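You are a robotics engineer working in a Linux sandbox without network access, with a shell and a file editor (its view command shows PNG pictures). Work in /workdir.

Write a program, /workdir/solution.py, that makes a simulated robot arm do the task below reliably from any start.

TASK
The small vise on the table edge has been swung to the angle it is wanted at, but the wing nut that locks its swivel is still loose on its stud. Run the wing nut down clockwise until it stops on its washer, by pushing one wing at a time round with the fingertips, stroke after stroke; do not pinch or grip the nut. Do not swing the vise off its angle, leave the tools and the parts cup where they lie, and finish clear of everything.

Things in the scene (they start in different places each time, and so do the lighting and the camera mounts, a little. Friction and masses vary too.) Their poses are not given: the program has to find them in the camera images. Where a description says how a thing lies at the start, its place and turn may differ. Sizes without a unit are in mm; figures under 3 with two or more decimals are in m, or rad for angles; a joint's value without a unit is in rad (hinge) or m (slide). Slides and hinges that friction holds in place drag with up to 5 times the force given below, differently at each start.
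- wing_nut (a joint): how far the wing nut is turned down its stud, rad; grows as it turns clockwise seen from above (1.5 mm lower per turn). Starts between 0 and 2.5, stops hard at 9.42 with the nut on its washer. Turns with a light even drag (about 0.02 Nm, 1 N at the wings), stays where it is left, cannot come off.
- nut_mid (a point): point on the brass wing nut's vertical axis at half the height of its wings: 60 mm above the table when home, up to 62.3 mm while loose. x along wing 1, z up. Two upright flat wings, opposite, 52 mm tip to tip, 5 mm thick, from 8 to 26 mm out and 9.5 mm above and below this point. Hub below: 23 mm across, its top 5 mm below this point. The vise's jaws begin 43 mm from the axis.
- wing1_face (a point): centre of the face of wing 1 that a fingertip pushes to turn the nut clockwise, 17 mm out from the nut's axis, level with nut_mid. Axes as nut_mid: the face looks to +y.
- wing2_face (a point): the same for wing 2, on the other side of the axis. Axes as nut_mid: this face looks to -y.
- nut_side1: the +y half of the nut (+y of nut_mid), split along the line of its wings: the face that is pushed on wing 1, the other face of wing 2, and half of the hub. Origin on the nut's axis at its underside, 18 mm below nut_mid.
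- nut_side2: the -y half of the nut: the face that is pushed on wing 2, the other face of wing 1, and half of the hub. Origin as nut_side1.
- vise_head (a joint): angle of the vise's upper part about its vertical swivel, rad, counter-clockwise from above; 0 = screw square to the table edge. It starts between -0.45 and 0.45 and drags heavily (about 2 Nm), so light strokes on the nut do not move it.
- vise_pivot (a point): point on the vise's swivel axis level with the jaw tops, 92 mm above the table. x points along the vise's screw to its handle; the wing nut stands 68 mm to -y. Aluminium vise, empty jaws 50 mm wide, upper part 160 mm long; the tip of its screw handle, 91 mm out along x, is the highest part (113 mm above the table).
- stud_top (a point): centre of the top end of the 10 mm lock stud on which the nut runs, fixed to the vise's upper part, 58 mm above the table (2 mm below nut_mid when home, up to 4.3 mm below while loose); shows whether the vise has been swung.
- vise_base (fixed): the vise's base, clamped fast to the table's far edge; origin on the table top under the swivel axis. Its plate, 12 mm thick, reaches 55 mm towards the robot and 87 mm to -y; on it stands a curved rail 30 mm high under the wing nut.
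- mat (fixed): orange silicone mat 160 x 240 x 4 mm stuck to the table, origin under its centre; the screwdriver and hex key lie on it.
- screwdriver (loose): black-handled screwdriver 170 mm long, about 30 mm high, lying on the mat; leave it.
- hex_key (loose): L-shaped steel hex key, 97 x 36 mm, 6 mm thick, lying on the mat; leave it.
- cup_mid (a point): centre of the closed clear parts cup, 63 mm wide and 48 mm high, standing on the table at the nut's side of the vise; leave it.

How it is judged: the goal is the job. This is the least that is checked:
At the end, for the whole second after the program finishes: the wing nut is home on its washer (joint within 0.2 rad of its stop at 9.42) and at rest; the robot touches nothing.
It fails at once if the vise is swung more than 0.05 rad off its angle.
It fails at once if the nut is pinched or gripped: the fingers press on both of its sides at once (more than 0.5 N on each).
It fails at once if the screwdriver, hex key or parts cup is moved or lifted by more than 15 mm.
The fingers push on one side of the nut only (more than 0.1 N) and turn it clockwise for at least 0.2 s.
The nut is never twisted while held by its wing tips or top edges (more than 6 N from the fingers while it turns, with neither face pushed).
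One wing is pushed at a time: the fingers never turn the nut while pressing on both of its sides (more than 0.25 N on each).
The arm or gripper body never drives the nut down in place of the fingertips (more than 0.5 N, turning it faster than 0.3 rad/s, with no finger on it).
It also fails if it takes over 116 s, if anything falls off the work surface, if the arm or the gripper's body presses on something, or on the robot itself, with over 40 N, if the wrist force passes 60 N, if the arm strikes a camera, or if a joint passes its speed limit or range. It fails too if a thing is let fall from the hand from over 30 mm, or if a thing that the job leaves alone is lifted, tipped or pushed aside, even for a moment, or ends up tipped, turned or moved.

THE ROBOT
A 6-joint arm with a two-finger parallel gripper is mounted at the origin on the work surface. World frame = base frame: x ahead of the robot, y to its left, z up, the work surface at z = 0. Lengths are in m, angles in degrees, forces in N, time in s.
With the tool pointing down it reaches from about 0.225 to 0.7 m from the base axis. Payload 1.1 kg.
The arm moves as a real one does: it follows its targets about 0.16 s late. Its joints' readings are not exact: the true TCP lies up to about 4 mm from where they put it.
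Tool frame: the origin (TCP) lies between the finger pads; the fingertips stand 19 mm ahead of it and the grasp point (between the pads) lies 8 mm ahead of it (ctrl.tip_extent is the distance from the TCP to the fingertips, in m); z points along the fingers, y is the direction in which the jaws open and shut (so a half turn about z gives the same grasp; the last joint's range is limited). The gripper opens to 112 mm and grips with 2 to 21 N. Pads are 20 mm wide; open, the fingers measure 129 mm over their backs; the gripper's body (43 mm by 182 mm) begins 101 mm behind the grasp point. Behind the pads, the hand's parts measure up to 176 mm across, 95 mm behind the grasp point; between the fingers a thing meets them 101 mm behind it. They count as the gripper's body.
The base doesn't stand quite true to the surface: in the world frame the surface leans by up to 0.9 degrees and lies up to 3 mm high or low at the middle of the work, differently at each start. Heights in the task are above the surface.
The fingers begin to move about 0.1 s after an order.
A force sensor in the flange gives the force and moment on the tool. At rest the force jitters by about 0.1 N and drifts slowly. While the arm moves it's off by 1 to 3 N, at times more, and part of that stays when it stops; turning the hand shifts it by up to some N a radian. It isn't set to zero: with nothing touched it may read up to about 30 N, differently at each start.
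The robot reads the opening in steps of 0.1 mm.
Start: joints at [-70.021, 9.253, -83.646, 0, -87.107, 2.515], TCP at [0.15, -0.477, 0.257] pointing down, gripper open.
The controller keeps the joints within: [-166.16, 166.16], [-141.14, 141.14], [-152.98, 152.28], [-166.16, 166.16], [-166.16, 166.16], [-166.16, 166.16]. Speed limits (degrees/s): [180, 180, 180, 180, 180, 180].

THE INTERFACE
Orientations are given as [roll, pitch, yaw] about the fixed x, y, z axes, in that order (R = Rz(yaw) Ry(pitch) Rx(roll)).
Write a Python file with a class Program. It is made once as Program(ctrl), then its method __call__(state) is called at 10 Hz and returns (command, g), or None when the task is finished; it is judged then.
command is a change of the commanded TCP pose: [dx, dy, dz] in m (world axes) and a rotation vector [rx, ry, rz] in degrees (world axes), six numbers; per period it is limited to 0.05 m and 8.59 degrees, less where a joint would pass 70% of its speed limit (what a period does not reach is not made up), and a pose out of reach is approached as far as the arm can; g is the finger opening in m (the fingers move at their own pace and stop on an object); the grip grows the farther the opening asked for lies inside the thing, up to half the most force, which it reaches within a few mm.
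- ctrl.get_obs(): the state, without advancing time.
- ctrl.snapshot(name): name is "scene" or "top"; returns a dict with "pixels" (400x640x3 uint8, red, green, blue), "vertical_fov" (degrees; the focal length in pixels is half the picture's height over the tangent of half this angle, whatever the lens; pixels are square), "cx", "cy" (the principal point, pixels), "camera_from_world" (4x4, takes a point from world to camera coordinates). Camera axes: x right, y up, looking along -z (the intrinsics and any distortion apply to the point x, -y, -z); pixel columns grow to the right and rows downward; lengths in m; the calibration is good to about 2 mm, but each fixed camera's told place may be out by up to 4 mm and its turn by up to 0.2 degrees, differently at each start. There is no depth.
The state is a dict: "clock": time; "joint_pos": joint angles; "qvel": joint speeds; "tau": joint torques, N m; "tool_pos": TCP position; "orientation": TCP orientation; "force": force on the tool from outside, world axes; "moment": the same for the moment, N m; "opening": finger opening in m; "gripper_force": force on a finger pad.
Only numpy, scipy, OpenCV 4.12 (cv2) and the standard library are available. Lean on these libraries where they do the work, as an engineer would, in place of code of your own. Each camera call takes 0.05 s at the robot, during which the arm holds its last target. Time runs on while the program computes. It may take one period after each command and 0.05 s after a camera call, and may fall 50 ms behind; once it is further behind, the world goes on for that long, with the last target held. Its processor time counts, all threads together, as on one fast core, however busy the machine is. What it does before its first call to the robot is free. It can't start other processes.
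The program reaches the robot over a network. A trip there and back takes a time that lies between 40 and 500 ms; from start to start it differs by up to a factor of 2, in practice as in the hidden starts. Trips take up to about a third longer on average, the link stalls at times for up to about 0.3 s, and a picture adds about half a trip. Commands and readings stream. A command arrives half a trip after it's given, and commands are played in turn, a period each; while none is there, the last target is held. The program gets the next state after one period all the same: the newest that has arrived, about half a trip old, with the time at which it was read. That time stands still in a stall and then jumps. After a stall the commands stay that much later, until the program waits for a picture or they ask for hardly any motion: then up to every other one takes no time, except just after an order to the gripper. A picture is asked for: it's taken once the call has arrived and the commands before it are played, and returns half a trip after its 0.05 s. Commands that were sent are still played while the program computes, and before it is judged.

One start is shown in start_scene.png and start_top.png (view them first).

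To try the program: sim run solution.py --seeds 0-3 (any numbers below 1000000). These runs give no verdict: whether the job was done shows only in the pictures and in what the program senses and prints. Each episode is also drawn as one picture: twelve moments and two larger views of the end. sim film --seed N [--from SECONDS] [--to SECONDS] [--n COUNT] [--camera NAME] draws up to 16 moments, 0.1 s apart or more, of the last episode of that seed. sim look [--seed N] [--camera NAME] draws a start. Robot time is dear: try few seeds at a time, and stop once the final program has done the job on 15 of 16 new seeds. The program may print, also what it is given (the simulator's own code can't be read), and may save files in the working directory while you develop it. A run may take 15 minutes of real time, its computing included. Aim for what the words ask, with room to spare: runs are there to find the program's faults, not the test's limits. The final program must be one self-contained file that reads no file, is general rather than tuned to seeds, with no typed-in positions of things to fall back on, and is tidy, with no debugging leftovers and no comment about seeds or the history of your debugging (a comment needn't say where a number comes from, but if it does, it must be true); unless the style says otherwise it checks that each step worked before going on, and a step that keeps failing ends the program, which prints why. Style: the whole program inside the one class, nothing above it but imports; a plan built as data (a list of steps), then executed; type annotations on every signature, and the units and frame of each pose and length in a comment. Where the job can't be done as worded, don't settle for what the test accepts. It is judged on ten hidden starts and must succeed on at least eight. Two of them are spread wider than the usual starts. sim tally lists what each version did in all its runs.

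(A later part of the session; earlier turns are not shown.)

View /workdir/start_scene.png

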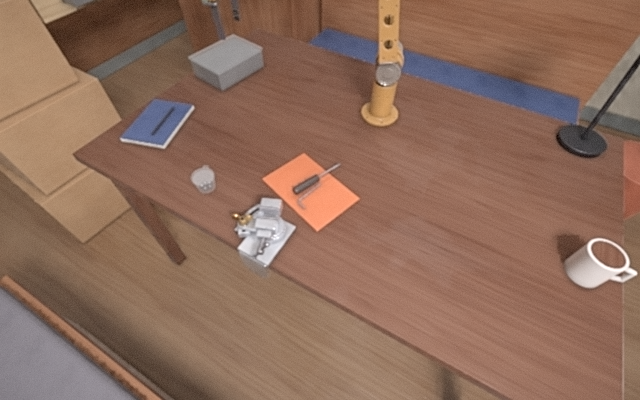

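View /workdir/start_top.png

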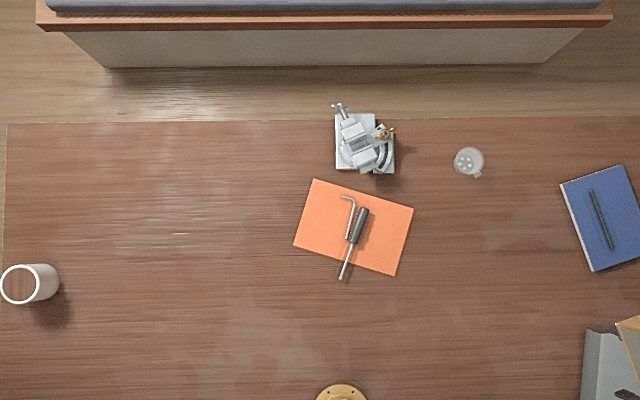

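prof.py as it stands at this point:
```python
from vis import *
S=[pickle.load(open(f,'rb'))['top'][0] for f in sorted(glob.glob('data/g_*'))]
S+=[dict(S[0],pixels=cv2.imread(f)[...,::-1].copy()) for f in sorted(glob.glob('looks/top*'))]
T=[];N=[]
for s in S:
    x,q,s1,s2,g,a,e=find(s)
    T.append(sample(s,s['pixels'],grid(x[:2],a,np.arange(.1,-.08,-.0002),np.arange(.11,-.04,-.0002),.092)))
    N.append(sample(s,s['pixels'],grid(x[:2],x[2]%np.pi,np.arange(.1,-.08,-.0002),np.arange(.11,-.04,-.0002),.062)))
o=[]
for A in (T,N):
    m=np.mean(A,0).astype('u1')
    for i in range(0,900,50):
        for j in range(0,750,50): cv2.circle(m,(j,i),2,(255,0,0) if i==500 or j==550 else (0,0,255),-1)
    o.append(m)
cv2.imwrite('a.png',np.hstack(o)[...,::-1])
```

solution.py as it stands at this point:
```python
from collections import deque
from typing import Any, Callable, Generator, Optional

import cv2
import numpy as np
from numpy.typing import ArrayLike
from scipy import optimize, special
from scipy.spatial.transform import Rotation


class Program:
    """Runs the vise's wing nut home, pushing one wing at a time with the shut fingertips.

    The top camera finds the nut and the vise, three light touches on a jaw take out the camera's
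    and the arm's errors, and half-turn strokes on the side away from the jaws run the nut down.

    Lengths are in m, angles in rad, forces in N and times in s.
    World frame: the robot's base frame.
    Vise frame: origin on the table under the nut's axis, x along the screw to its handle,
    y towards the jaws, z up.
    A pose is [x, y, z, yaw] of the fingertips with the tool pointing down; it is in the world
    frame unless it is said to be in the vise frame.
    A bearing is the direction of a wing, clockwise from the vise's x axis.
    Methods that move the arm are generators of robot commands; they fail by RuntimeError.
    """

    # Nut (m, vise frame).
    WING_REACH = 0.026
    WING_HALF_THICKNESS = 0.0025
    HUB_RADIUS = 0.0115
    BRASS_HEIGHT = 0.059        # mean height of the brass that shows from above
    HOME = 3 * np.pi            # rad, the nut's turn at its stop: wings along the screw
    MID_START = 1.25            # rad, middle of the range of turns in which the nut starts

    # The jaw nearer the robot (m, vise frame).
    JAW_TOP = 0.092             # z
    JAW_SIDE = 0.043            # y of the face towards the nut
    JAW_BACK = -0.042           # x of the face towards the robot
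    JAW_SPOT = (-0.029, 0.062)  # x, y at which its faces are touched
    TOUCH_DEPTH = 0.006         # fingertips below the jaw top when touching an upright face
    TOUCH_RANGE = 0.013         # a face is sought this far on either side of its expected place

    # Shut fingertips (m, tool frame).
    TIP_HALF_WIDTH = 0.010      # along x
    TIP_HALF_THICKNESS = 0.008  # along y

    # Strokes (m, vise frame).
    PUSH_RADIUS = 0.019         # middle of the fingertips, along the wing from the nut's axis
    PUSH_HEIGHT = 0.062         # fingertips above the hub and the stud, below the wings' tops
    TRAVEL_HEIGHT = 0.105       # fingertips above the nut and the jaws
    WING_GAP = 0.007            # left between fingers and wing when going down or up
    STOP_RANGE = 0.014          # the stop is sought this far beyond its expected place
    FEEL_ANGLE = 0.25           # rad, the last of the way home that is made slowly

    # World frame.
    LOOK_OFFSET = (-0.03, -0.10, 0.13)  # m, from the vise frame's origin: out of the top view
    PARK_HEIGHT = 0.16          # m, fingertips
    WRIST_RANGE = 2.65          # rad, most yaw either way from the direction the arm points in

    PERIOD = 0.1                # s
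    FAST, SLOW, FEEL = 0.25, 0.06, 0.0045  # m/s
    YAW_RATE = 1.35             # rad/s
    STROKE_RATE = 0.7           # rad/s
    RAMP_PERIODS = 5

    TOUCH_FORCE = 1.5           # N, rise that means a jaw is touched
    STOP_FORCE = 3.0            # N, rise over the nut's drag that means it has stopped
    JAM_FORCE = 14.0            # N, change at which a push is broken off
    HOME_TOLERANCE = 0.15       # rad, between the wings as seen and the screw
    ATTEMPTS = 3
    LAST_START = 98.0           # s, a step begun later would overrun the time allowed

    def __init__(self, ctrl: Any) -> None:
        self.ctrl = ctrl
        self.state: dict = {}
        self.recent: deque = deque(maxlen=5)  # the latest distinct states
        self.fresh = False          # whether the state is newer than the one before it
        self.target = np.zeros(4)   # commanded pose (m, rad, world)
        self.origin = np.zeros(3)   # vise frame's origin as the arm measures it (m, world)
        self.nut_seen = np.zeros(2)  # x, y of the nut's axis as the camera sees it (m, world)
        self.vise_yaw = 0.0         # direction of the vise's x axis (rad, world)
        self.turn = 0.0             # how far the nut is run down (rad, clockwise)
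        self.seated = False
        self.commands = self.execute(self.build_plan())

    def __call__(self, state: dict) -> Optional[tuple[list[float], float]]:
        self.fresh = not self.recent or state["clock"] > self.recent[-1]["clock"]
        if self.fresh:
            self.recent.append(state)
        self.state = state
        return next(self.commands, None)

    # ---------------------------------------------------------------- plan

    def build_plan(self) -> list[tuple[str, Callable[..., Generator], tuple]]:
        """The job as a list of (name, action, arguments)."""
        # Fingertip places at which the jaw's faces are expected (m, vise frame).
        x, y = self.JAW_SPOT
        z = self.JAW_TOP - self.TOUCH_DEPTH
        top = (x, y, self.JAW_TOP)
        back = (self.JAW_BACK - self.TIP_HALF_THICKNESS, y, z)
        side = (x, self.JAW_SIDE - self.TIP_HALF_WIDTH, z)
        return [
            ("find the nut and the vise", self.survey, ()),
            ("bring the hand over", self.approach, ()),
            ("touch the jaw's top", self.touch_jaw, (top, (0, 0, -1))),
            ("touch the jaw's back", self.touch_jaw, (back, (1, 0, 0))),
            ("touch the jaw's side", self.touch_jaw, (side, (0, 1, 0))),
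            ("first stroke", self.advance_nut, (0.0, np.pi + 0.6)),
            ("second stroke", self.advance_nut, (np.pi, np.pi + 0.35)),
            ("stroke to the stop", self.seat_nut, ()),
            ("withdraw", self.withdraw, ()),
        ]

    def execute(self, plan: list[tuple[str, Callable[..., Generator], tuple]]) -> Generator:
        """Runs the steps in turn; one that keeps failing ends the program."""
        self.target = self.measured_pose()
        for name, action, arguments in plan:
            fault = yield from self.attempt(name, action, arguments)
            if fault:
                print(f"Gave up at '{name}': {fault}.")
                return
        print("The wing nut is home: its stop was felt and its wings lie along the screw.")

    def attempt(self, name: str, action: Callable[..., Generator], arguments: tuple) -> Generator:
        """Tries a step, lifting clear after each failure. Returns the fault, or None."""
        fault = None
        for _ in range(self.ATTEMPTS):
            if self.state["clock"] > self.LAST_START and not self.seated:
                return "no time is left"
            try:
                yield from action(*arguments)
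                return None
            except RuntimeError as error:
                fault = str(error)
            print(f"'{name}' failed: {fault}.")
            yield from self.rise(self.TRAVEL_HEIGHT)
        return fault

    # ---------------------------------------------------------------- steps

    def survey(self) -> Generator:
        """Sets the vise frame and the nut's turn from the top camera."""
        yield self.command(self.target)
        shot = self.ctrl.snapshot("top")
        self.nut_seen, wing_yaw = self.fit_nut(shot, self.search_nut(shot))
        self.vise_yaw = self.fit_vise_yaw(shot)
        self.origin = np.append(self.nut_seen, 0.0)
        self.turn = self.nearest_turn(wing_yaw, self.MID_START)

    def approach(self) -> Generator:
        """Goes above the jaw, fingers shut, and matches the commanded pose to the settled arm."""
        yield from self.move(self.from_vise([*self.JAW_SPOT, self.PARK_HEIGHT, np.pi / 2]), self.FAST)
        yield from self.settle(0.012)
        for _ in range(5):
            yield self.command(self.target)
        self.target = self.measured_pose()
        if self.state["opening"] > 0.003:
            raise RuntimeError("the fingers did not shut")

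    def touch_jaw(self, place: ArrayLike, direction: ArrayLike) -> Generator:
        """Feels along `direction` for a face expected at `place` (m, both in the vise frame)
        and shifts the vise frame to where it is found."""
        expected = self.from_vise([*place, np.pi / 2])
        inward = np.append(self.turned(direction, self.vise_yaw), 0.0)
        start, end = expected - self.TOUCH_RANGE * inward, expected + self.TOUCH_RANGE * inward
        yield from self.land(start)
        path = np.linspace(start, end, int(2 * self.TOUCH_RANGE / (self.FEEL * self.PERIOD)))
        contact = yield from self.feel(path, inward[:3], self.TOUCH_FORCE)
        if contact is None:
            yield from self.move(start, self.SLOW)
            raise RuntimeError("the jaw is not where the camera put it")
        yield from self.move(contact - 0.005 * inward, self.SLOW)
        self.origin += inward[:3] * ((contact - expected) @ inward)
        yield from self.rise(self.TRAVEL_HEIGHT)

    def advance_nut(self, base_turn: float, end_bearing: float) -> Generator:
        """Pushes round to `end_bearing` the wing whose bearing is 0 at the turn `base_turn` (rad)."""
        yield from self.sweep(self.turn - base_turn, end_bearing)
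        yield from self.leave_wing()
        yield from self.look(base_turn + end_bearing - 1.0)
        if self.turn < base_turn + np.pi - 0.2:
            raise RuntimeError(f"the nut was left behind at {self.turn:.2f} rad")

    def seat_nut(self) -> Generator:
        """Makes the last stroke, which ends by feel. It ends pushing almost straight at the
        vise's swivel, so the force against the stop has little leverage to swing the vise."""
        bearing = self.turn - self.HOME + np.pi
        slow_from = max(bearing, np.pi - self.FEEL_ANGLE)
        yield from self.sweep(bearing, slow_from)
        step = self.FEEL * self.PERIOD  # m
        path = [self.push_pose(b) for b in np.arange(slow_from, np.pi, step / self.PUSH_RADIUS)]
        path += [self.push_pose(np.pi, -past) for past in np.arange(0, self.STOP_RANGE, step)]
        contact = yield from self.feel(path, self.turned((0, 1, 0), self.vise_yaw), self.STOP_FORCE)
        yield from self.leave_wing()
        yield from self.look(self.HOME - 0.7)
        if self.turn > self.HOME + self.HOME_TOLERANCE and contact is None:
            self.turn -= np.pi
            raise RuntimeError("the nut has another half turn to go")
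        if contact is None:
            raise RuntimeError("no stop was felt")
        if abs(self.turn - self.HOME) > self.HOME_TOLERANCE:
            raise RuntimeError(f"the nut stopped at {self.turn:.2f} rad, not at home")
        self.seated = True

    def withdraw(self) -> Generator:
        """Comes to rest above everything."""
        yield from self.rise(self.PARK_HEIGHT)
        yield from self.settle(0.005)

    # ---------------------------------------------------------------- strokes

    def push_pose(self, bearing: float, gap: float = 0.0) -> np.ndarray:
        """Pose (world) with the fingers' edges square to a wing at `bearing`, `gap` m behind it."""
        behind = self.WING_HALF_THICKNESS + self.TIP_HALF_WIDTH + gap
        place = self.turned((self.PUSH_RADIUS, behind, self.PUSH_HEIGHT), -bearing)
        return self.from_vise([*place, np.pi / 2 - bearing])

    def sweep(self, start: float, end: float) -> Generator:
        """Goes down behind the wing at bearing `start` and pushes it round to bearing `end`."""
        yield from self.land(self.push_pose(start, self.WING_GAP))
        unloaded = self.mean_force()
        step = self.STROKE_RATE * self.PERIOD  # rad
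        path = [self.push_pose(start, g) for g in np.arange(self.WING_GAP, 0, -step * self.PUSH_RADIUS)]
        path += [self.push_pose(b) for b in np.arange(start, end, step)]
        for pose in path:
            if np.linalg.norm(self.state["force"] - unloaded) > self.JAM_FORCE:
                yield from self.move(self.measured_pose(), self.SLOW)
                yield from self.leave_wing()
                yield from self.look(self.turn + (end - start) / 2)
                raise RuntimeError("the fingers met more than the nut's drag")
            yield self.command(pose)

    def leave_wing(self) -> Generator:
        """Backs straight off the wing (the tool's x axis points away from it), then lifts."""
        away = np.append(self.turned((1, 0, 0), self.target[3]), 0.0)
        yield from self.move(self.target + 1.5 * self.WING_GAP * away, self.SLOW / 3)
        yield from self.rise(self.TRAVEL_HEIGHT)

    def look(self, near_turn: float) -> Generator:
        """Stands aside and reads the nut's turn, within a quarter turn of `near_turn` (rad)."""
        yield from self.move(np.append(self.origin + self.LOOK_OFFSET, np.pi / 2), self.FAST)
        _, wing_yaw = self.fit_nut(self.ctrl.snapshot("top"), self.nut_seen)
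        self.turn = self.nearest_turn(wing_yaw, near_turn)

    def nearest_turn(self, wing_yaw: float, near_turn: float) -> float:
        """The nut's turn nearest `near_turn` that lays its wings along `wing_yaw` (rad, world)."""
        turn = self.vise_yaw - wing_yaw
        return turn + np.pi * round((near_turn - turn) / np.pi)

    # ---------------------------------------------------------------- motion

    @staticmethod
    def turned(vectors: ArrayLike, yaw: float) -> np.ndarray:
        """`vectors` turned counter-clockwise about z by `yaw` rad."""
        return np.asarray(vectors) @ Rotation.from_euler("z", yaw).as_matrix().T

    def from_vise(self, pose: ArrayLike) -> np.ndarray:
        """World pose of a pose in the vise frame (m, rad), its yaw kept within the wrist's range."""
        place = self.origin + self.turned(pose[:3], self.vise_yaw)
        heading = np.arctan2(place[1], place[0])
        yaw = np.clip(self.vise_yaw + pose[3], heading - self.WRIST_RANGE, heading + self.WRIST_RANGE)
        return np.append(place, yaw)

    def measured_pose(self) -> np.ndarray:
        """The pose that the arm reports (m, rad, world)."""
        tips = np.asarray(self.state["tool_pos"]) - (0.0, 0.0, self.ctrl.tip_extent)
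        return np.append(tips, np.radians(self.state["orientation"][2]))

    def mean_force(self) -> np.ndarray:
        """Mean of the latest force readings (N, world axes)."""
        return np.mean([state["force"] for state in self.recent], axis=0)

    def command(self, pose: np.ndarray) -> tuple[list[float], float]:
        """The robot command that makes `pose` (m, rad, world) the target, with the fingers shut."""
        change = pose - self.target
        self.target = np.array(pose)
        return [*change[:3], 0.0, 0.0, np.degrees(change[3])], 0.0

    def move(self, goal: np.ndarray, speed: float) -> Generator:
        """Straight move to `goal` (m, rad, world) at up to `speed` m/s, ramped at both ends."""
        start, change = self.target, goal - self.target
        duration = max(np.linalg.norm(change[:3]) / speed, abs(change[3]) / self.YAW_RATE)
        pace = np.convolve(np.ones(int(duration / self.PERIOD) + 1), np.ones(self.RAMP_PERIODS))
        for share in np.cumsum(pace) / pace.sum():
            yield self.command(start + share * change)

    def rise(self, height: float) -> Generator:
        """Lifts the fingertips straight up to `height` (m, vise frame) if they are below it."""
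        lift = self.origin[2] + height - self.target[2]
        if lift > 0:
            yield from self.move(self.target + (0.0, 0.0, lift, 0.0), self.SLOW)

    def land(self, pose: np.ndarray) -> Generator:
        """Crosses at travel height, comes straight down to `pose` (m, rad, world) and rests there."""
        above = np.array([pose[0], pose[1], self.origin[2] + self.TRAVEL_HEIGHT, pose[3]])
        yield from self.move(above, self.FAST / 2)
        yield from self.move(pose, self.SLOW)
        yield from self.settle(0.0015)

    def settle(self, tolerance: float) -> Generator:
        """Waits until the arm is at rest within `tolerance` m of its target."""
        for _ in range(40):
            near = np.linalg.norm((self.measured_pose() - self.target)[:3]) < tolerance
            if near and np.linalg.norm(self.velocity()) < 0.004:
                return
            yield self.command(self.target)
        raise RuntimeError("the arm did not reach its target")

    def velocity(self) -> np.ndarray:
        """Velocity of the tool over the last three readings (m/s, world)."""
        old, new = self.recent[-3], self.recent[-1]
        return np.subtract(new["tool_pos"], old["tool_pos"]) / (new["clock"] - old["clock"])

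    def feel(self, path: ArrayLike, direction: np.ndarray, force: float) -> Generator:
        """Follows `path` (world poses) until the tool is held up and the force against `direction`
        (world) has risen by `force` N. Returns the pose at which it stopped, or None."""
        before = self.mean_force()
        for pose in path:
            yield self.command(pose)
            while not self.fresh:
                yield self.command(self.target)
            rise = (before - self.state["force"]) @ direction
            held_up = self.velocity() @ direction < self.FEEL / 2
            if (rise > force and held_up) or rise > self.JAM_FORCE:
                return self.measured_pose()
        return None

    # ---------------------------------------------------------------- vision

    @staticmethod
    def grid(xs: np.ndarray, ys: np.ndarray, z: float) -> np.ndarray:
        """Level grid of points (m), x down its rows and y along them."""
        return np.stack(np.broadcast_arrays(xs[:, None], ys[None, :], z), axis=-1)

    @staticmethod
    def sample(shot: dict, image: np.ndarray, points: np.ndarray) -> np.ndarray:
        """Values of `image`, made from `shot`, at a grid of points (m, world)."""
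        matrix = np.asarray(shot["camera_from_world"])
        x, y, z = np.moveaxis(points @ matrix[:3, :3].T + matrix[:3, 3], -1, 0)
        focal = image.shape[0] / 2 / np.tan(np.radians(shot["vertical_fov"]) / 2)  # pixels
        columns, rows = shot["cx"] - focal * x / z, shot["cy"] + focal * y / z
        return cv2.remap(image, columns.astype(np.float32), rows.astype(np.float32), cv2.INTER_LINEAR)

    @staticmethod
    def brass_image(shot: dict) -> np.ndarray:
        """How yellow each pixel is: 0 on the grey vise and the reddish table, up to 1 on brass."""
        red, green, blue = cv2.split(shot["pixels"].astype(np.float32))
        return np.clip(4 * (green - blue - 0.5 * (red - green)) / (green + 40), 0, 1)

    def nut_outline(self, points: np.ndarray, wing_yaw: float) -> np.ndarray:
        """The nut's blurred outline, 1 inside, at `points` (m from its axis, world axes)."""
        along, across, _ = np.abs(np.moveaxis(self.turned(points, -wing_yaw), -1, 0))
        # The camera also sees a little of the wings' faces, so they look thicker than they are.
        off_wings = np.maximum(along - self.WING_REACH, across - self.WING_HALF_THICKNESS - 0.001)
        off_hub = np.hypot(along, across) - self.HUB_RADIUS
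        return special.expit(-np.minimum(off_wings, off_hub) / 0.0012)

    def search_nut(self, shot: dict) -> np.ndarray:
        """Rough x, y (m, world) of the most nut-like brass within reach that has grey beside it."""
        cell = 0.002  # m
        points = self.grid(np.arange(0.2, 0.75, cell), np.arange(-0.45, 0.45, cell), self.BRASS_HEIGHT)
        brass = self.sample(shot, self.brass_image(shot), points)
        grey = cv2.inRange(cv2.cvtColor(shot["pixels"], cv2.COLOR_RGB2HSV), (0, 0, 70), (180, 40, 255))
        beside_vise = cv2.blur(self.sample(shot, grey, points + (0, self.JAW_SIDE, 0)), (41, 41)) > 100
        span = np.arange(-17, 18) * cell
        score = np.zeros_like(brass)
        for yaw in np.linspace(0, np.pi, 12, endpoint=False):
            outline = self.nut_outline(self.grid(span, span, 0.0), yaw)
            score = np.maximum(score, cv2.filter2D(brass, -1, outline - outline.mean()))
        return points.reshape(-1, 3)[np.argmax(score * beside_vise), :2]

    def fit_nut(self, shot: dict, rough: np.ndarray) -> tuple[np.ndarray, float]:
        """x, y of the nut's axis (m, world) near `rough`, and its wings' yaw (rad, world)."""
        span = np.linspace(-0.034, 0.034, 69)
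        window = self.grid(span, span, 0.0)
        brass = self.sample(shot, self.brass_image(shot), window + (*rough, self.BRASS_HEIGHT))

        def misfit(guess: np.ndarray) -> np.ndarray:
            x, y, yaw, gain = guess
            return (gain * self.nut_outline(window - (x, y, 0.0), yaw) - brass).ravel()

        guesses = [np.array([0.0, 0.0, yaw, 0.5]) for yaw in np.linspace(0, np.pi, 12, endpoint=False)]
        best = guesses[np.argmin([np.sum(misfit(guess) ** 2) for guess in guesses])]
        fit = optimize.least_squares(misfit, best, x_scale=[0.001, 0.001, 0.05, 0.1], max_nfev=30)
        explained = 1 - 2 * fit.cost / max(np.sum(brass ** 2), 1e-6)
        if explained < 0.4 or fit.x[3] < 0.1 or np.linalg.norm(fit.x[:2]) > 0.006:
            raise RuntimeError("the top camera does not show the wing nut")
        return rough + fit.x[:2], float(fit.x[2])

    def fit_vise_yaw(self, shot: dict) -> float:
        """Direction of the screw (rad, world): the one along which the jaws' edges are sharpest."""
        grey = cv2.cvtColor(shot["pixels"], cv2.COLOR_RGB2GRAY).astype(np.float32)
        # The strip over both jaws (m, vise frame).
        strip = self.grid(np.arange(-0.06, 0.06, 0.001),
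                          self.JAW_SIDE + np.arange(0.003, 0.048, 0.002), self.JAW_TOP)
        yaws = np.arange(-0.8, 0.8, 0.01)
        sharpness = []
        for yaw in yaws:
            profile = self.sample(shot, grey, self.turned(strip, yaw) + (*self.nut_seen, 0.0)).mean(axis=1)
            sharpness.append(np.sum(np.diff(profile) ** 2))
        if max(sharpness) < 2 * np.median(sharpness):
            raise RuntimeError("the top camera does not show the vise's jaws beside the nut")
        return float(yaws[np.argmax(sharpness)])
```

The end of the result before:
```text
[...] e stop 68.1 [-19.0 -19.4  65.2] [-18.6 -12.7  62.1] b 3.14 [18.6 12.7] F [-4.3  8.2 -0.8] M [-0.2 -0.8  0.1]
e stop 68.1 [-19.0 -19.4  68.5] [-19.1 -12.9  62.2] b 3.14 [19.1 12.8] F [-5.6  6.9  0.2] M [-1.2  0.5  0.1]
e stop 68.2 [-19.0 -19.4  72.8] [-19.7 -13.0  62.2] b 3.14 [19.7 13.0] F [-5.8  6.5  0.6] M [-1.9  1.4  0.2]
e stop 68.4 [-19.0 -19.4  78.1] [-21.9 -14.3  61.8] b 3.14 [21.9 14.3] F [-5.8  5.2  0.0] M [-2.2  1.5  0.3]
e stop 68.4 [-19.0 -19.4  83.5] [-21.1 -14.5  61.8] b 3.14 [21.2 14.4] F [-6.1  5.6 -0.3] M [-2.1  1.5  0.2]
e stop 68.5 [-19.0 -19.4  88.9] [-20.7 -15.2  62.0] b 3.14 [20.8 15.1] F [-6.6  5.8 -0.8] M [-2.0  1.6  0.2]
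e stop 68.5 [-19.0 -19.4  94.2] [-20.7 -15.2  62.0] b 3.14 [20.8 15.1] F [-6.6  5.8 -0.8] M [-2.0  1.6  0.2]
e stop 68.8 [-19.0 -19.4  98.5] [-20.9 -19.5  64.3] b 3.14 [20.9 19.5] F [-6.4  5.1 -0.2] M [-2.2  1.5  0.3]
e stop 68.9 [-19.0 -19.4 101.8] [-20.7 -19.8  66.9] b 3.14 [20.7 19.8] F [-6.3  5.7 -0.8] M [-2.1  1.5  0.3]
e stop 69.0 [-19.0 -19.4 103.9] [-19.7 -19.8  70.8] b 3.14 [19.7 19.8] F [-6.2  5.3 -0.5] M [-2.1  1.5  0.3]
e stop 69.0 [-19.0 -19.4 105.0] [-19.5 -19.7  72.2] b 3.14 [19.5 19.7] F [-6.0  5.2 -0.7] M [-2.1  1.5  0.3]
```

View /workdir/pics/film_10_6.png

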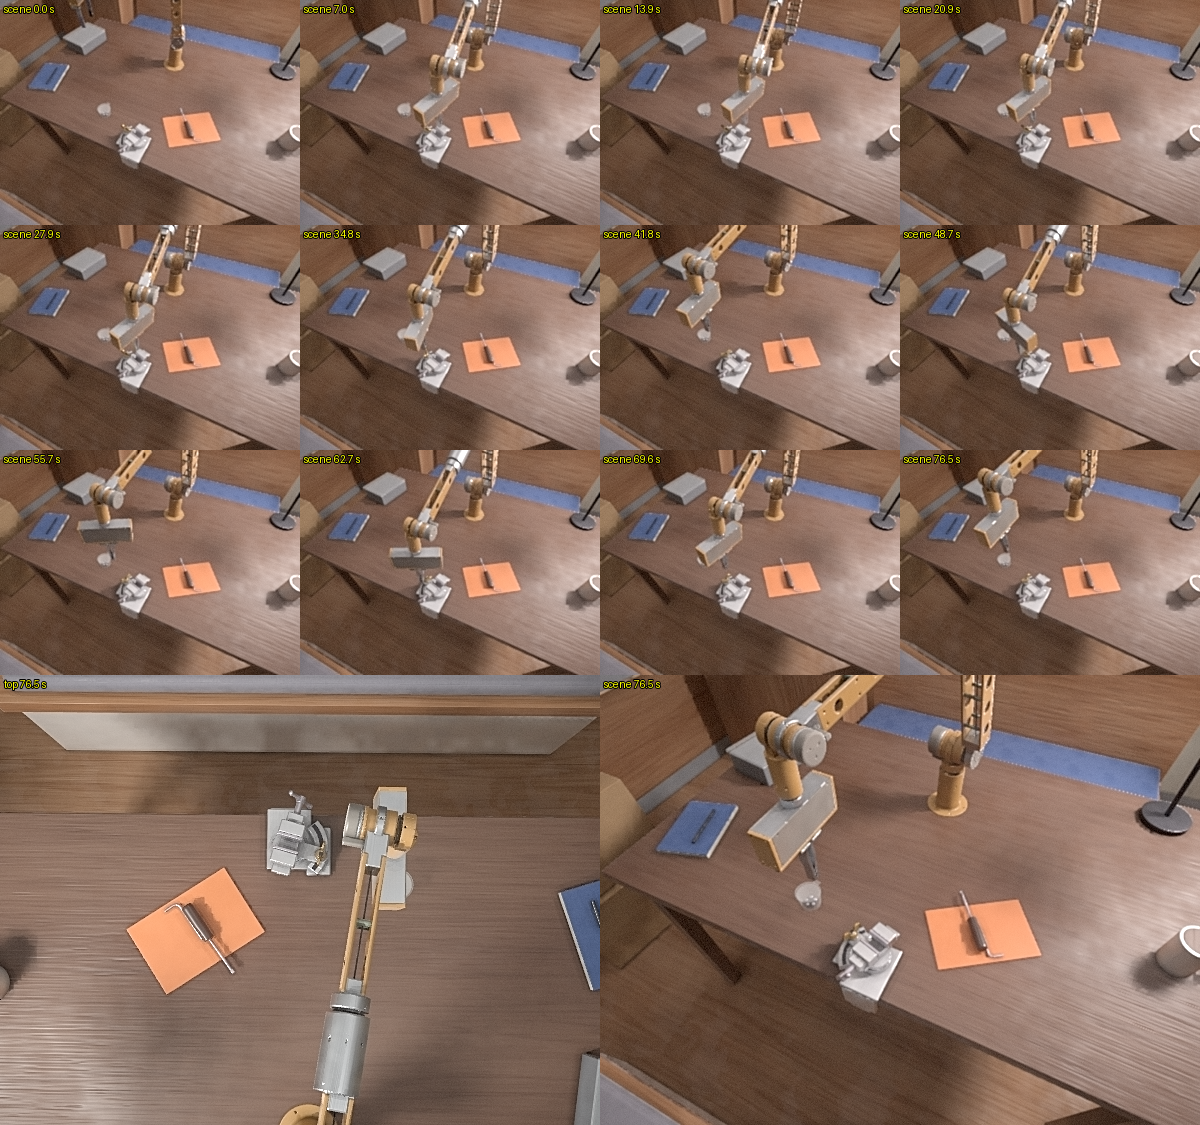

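```bash
cd /workdir; cat > ed.py <<'E'
s=open('solution.py').read()
def r(a,b):
    global s
    assert s.count(a)==1,a
    s=s.replace(a,b)
r("JAW_BACK = -0.042 ","JAW_BACK = -0.043 ")
r("TIP_HALF_THICKNESS = 0.008 ","TIP_HALF_THICKNESS = 0.009 ")
r("STOP_FORCE = 3.0 ","STOP_FORCE = 3.5 ")
r("""    JAM_FORCE = 14.0            # N, change at which a push is broken off
""","""    JAM_FORCE = 9.0             # N, change at which a push is broken off
""")
r("""    ATTEMPTS = 3
    LAST_START = 98.0 ""","""    STOP_TOLERANCE = 0.0025     # m, by which the stop may be felt short of its expected place
    SWING_TOLERANCE = 0.05      # rad, change of the vise's angle
    ATTEMPTS = 3
    LAST_START = 92.0 """)
r("(0.0, np.pi + 0.6)),","(0.0, np.pi + self.FOLLOW_THROUGH)),")
r("(np.pi, np.pi + 0.35)),","(np.pi, np.pi + self.FOLLOW_THROUGH)),")
r("""    FEEL_ANGLE =""","""    FOLLOW_THROUGH = 0.55       # rad, past the half turn: brings the next wing away from the jaws
    FEEL_ANGLE =""")
r("""self.withdraw, ()),
""","""self.withdraw, ()),
            ("check the vise's angle", self.check_vise, ()),
""")
r("""        contact = yield from self.feel(path, self.turned((0, 1, 0), self.vise_yaw), self.STOP_FORCE)
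""","""        onward = self.turned((0, 1, 0), self.vise_yaw)
        contact = yield from self.feel(path, onward, self.STOP_FORCE)
""")
r("""        if abs(self.turn - self.HOME) > self.HOME_TOLERANCE:
            raise RuntimeError(f"the nut stopped at {self.turn:.2f} rad, not at home")
""","""        if (self.push_pose(np.pi) - contact)[:3] @ onward > self.STOP_TOLERANCE:
            raise RuntimeError("the fingers were held up short of the stop")
        if abs(self.turn - self.HOME) > self.HOME_TOLERANCE:
            raise RuntimeError(f"the nut is seen at {self.turn:.2f} rad, not at home")
""")
r("""        yield from self.settle(0.005)
""","""        yield from self.settle(0.005)

    def check_vise(self) -> Generator:
        \"\"\"Confirms that the vise stands at the angle at which it was found.\"\"\"
        yield self.command(self.target)
        swing = self.fit_vise_yaw(self.ctrl.snapshot("top")) - self.vise_yaw
        if abs(swing) > self.SWING_TOLERANCE:
            raise RuntimeError(f"the vise is seen {swing:.2f} rad off its angle")
""")
r("""        unloaded = self.mean_force()
""","""        # The force's zero shifts as the hand turns, so it is compared with that of a second ago.
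        forces = deque(maxlen=round(1.0 / self.PERIOD))
""")
r("""            if np.linalg.norm(self.state["force"] - unloaded) > self.JAM_FORCE:
""","""            forces.append(np.asarray(self.state["force"]))
            if np.linalg.norm(forces[-1] - forces[0]) > self.JAM_FORCE:
""")
r("""        before = self.mean_force()
""","""        at_start = while_moving = self.mean_force()
""")
r("""            rise = (before - self.state["force"]) @ direction
            held_up = self.velocity() @ direction < self.FEEL / 2
            if (rise > force and held_up) or rise > self.JAM_FORCE:
                return self.measured_pose()
""","""            if self.speed() > 0.6 * self.FEEL:
                while_moving = self.mean_force()
            elif (while_moving - self.state["force"]) @ direction > force:
                return self.measured_pose()
            if (at_start - self.state["force"]) @ direction > self.JAM_FORCE:
                return self.measured_pose()
""")
r("np.linalg.norm(self.velocity()) < 0.004","self.speed() < 0.004")
r('''    def velocity(self) -> np.ndarray:
        """Velocity of the tool over the last three readings (m/s, world)."""''','''    def speed(self) -> float:
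        """Speed of the tool over the last three readings (m/s)."""''')
r("""        return np.subtract(new["tool_pos"], old["tool_pos"]) / (new["clock"] - old["clock"])""","""        distance = np.linalg.norm(np.subtract(new["tool_pos"], old["tool_pos"]))
        return float(distance / (new["clock"] - old["clock"]))""")
open('solution.py','w').write(s)
E
python3 ed.py; cat > tv.py <<'E'
import pickle,glob,cv2,numpy as np
from solution import Program
S=[pickle.load(open(f,'rb'))['top'][0] for f in sorted(glob.glob('data/g_*'))]
S+=[dict(S[0],pixels=cv2.imread(f)[...,::-1].copy()) for f in sorted(glob.glob('looks/top*'))]
p=Program(None)
def go(s):
    p.nut_seen,w=p.fit_nut(s,p.search_nut(s));return np.array([*p.nut_seen*1e3,w,p.fit_vise_yaw(s)])
ref=[go(s) for s in S]
for g in [(.55,)*3,(1.35,)*3,(1.08,1,.88),(.9,1,1.1),(1.12,1,.8),(.95,1.05,.95)]:
    D=[];bad=0
    for s,r in zip(S,ref):
        try:d=go(dict(s,pixels=np.clip(s['pixels']*np.array(g),0,255).astype('u1')))-r;d[2]=(d[2]+np.pi/2)%np.pi-np.pi/2;D.append(abs(d))
        except RuntimeError:bad+=1
    print(g,'failed',bad,np.max(D,0).round(2) if D else '')
E
python3 tv.py
```

```text
(0.55, 0.55, 0.55) failed 0 [0.47 0.52 0.06 0.05]
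(1.35, 1.35, 1.35) failed 3 [0.99 0.8  0.08 0.08]
(1.08, 1, 0.88) failed 32 
(0.9, 1, 1.1) failed 24 [0.46 1.68 0.08 0.01]
(1.12, 1, 0.8) failed 32 
(0.95, 1.05, 0.95) failed 18 [0.74 1.11 0.06 0.01]
```

```bash
cd /workdir; cat > ed.py <<'E'
s=open('solution.py').read()
def r(a,b):
    global s
    assert s.count(a)==1,a
    s=s.replace(a,b)
s=s.replace('self.ctrl.snapshot("top")','self.top_view()')
r('''    @staticmethod
    def grid(''','''    def top_view(self) -> dict:
        """A snapshot from the top camera, white-balanced on its palest pixels."""
        shot = self.ctrl.snapshot("top")
        pixels = np.asarray(shot["pixels"])
        paleness = np.minimum.reduce(cv2.split(pixels))
        white = pixels[paleness >= np.percentile(paleness, 99)].mean(axis=0) + 1.0
        return {**shot, "pixels": cv2.transform(pixels, np.diag(white.min() / white))}

    @staticmethod
    def grid(''')
r("(180, 40, 255)","(180, 45, 255)")
r("yaws[np.argmax(sharpness)]","yaws[np.argmax(ndimage.gaussian_filter1d(sharpness, 4))]")
r("import optimize","import ndimage, optimize")
r("fit.x[:2]) > 0.006","fit.x[:2]) > 0.008")
open('solution.py','w').write(s)
E
python3 ed.py; sed -i 's/^def go(s):/def go(s):\n    import types;p.ctrl=types.SimpleNamespace(snapshot=lambda n,s=s:s);s=p.top_view()/' tv.py; cat >> tv.py <<'E'
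print(np.sort([(r[3]-r[2]+.3)%np.pi-.3 for r in ref]).round(2))
for f in glob.glob('data/r_*'):
    R=np.array([go(s) for s in pickle.load(open(f,'rb'))[1]]);print(R[:,3].round(2),round((R[-1,3]-R[-1,2]+1)%np.pi-1,2))
E
python3 tv.py; cat solution.py tail.py > dev.py; sim run dev.py --seeds 105-108
```

```text
(0.55, 0.55, 0.55) failed 0 [0.83 0.64 0.07 0.01]
(1.35, 1.35, 1.35) failed 3 [1.02 0.7  0.08 0.03]
(1.08, 1, 0.88) failed 0 [0.4  0.48 0.02 0.01]
(0.9, 1, 1.1) failed 0 [0.41 1.2  0.04 0.01]
(1.12, 1, 0.8) failed 0 [0.6  0.46 0.03 0.01]
(0.95, 1.05, 0.95) failed 0 [0.37 0.48 0.03 0.01]
[0.08 0.14 0.21 0.23 0.28 0.31 0.34 0.38 0.41 0.46 0.58 0.74 0.78 1.01
 1.09 1.17 1.21 1.45 1.55 1.57 1.65 1.82 1.96 2.02 2.02 2.08 2.11 2.16
 2.43 2.48 2.53 2.59]
seed 105: ran (70.8 s, 0.11 s of it while the program computed)
  peaks (forces smoothed over 0.04 s; joint_speed as a share of its limit): {'wrist_N': 8.31, 'joint_speed': 0.45}
  printed:
     24.4 touch the jaw's side off [-1.8 -3.2  0.9] yaw -0.09 turn 1.60
     36.8 first stroke off [-1.8 -3.2  0.9] yaw -0.09 turn 3.60
     51.2 second stroke off [-1.8 -3.2  0.9] yaw -0.09 turn 6.70
       stop at [-18.8 -12.5  62. ]
       moved [-1.9  1.7] vise -0.10
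     66.6 stroke to the stop off [-1.8 -3.2  0.9] yaw -0.09 turn 9.47
    The wing nut is home: its stop was felt and its wings lie along the screw.
    /workdir/data/r_0.04516.pkl
seed 106: ran (76.77 s, 0.11 s of it while the program computed)
  peaks (forces smoothed over 0.04 s; joint_speed as a share of its limit): {'wrist_N': 9.37, 'joint_speed': 0.45}
  printed:
     28.8 touch the jaw's side off [ 2.4  4.6 -1.6] yaw 0.42 turn 0.41
     42.0 first stroke off [ 2.4  4.6 -1.6] yaw 0.42 turn 3.52
     56.6 second stroke off [ 2.4  4.6 -1.6] yaw 0.42 turn 6.66
       stop at [-19.9 -12.   62.3]
       moved [-0.3 -0. ] vise 0.42
     72.3 stroke to the stop off [ 2.4  4.6 -1.6] yaw 0.42 turn 9.46
    The wing nut is home: its stop was felt and its wings lie along the screw.
    /workdir/data/r_0.04977.pkl
seed 107: ran (79.64 s, 0.1 s of it while the program computed)
  peaks (forces smoothed over 0.04 s; joint_speed as a share of its limit): {'wrist_N': 10.38, 'joint_speed': 0.45}
  printed:
     29.9 touch the jaw's side off [ 0.8  7.1 -1.9] yaw 0.00 turn 0.21
     43.8 first stroke off [ 0.8  7.1 -1.9] yaw 0.00 turn 3.52
     58.9 second stroke off [ 0.8  7.1 -1.9] yaw 0.00 turn 6.73
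       stop at [-18.8 -12.5  62.2]
       moved [-0.1  0.3] vise 0.00
     74.7 stroke to the stop off [ 0.8  7.1 -1.9] yaw 0.00 turn 9.38
    The wing nut is home: its stop was felt and its wings lie along the screw.
    /workdir/data/r_0.01472.pkl
seed 108: ran (79.24 s, 0.12 s of it while the program computed)
  peaks (forces smoothed over 0.04 s; joint_speed as a share of its limit): {'wrist_N': 11.47, 'joint_speed': 0.46}
  printed:
     28.5 touch the jaw's side off [2.2 4.1 2.5] yaw -0.22 turn 0.10
     42.7 first stroke off [2.2 4.1 2.5] yaw -0.22 turn 3.39
     58.0 second stroke off [2.2 4.1 2.5] yaw -0.22 turn 6.60
       stop at [-19.5 -12.2  61.7]
       moved [-1.  -0.2] vise -0.22
     74.4 stroke to the stop off [2.2 4.1 2.5] yaw -0.22 turn 9.36
    The wing nut is home: its stop was felt and its wings lie along the screw.
    /workdir/data/r_0.02704.pkl
seed 105 drawn, picture: /workdir/pics/film_14_105.png
seed 106 drawn, picture: /workdir/pics/film_14_106.png
seed 107 drawn, picture: /workdir/pics/film_14_107.png
seed 108 drawn, picture: /workdir/pics/film_14_108.png
4 run
Traceback (most recent call last):
  File "/workdir/tv.py", line 18, in <module>
    R=np.array([go(s) for s in pickle.load(open(f,'rb'))[1]]);print(R[:,3].round(2),round((R[-1,3]-R[-1,2]+1)%np.pi-1,2))
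                ~~^^^
  File "/workdir/tv.py", line 8, in go
    p.nut_seen,w=p.fit_nut(s,p.search_nut(s));return np.array([*p.nut_seen*1e3,w,p.fit_vise_yaw(s)])
                                                                                 ~~~~~~~~~~~~~~^^^
  File "/workdir/solution.py", line 430, in fit_vise_yaw
    raise RuntimeError("the top camera does not show the vise's jaws beside the nut")
RuntimeError: the top camera does not show the vise's jaws beside the nut
```

```bash
cd /workdir; cat > tv2.py <<'E'
import pickle,glob,cv2,numpy as np,types
src=open('solution.py').read().replace("        if explained < 0.4","        self.q=(explained,fit.x[3])\n        if explained < 0.4").replace("        if max(sharpness) <","        self.e=max(sharpness)/np.median(sharpness)\n        if max(sharpness) <")
exec(src);p=Program(None)
def view(s):p.ctrl=types.SimpleNamespace(snapshot=lambda n:s);return p.top_view()
for f in glob.glob('data/r_*'):
    log,sh,o,a,ns=pickle.load(open(f,'rb'));p.nut_seen=ns;out=[]
    for s in sh:
        s=view(s);g=p.search_nut(s);p.fit_nut(s,ns);y=p.fit_vise_yaw(s)
        out.append('d%3.0f q%.2f/%.2f e%.1f y%.2f'%(np.linalg.norm(g-ns)*1e3,*p.q,p.e,y))
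    F=np.array([st['force'] for _,st,_ in log]);k=[i for i,(t,st,tg) in enumerate(log) if t in('first stroke','second stroke') and tg[2]-o[2]<.0625]
    print(' | '.join(out),'dF1s %.1f'%max(np.linalg.norm(F[i]-F[i-9]) for i in k),'j6 %.0f'%max(abs(s['joint_pos'][5]) for _,s,_ in log))
S0=pickle.load(open(glob.glob('data/g_*')[0],'rb'))['top'][0]
for g in (1,1.35):
  Q=[]
  for f in sorted(glob.glob('looks/top*')):
    s=view(dict(S0,pixels=np.clip(cv2.imread(f)[...,::-1]*float(g),0,255).astype('u1')))
    try:p.nut_seen,_=p.fit_nut(s,p.search_nut(s));p.fit_vise_yaw(s);Q.append([*p.q,p.e])
    except RuntimeError as e:print(g,f,e,p.q,p.e)
  print(g,np.min(Q,0))
E
python3 tv2.py
```

```text
d  2 q0.79/0.55 e3.9 y-0.40 | d102 q0.80/0.51 e4.0 y-0.40 | d102 q0.80/0.54 e3.9 y-0.40 | d102 q0.78/0.53 e3.9 y-0.40 dF1s 4.9 j6 152
d  1 q0.85/0.45 e5.4 y-0.22 | d131 q0.82/0.45 e5.4 y-0.22 | d130 q0.80/0.43 e5.4 y-0.22 | d130 q0.80/0.43 e5.4 y-0.22 dF1s 2.7 j6 134
d  1 q0.81/0.50 e5.2 y0.09 | d172 q0.84/0.42 e6.8 y0.10 | d172 q0.83/0.40 e6.9 y0.09 | d173 q0.82/0.40 e7.0 y0.10 dF1s 4.3 j6 110
d  2 q0.79/0.47 e7.7 y0.42 | d206 q0.82/0.43 e7.3 y0.42 | d206 q0.80/0.41 e7.3 y0.42 | d206 q0.79/0.43 e7.1 y0.42 dF1s 3.2 j6 125
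d  0 q0.86/0.37 e6.6 y-0.25 | d102 q0.79/0.36 e6.4 y-0.25 | d104 q0.83/0.36 e6.4 y-0.25 | d105 q0.85/0.34 e6.5 y-0.25 dF1s 4.1 j6 137
d  1 q0.87/0.49 e5.8 y0.10 | d138 q0.90/0.43 e5.9 y0.10 | d137 q0.88/0.42 e5.8 y0.10 | d138 q0.88/0.43 e5.7 y0.10 dF1s 4.8 j6 113
d  0 q0.85/0.47 e10.7 y0.00 | d144 q0.85/0.48 e9.2 y0.00 | d144 q0.85/0.48 e9.1 y0.00 | d144 q0.84/0.41 e9.2 y0.00 dF1s 3.9 j6 117
d  1 q0.81/0.51 e7.0 y-0.36 | d161 q0.83/0.45 e6.8 y-0.36 | d161 q0.81/0.43 e7.0 y-0.36 | d161 q0.80/0.40 e7.0 y-0.36 dF1s 4.7 j6 134
d  1 q0.75/0.63 e7.5 y-0.09 | d  1 q0.79/0.64 e8.0 y-0.10 | d  1 q0.77/0.62 e8.0 y-0.10 | d180 q0.77/0.59 e8.0 y-0.10 dF1s 3.0 j6 118
1 [0.69976217 0.30239773 3.61893296]
1.35 looks/top_109.png the top camera does not show the wing nut (np.float64(0.33090591957674875), np.float64(0.9078280404984251)) 3.6986423
1.35 looks/top_125.png the top camera does not show the wing nut (np.float64(0.3409888471622955), np.float64(0.7515545672202737)) 3.8751113
1.35 [0.72811757 0.30644038 2.19638586]
```

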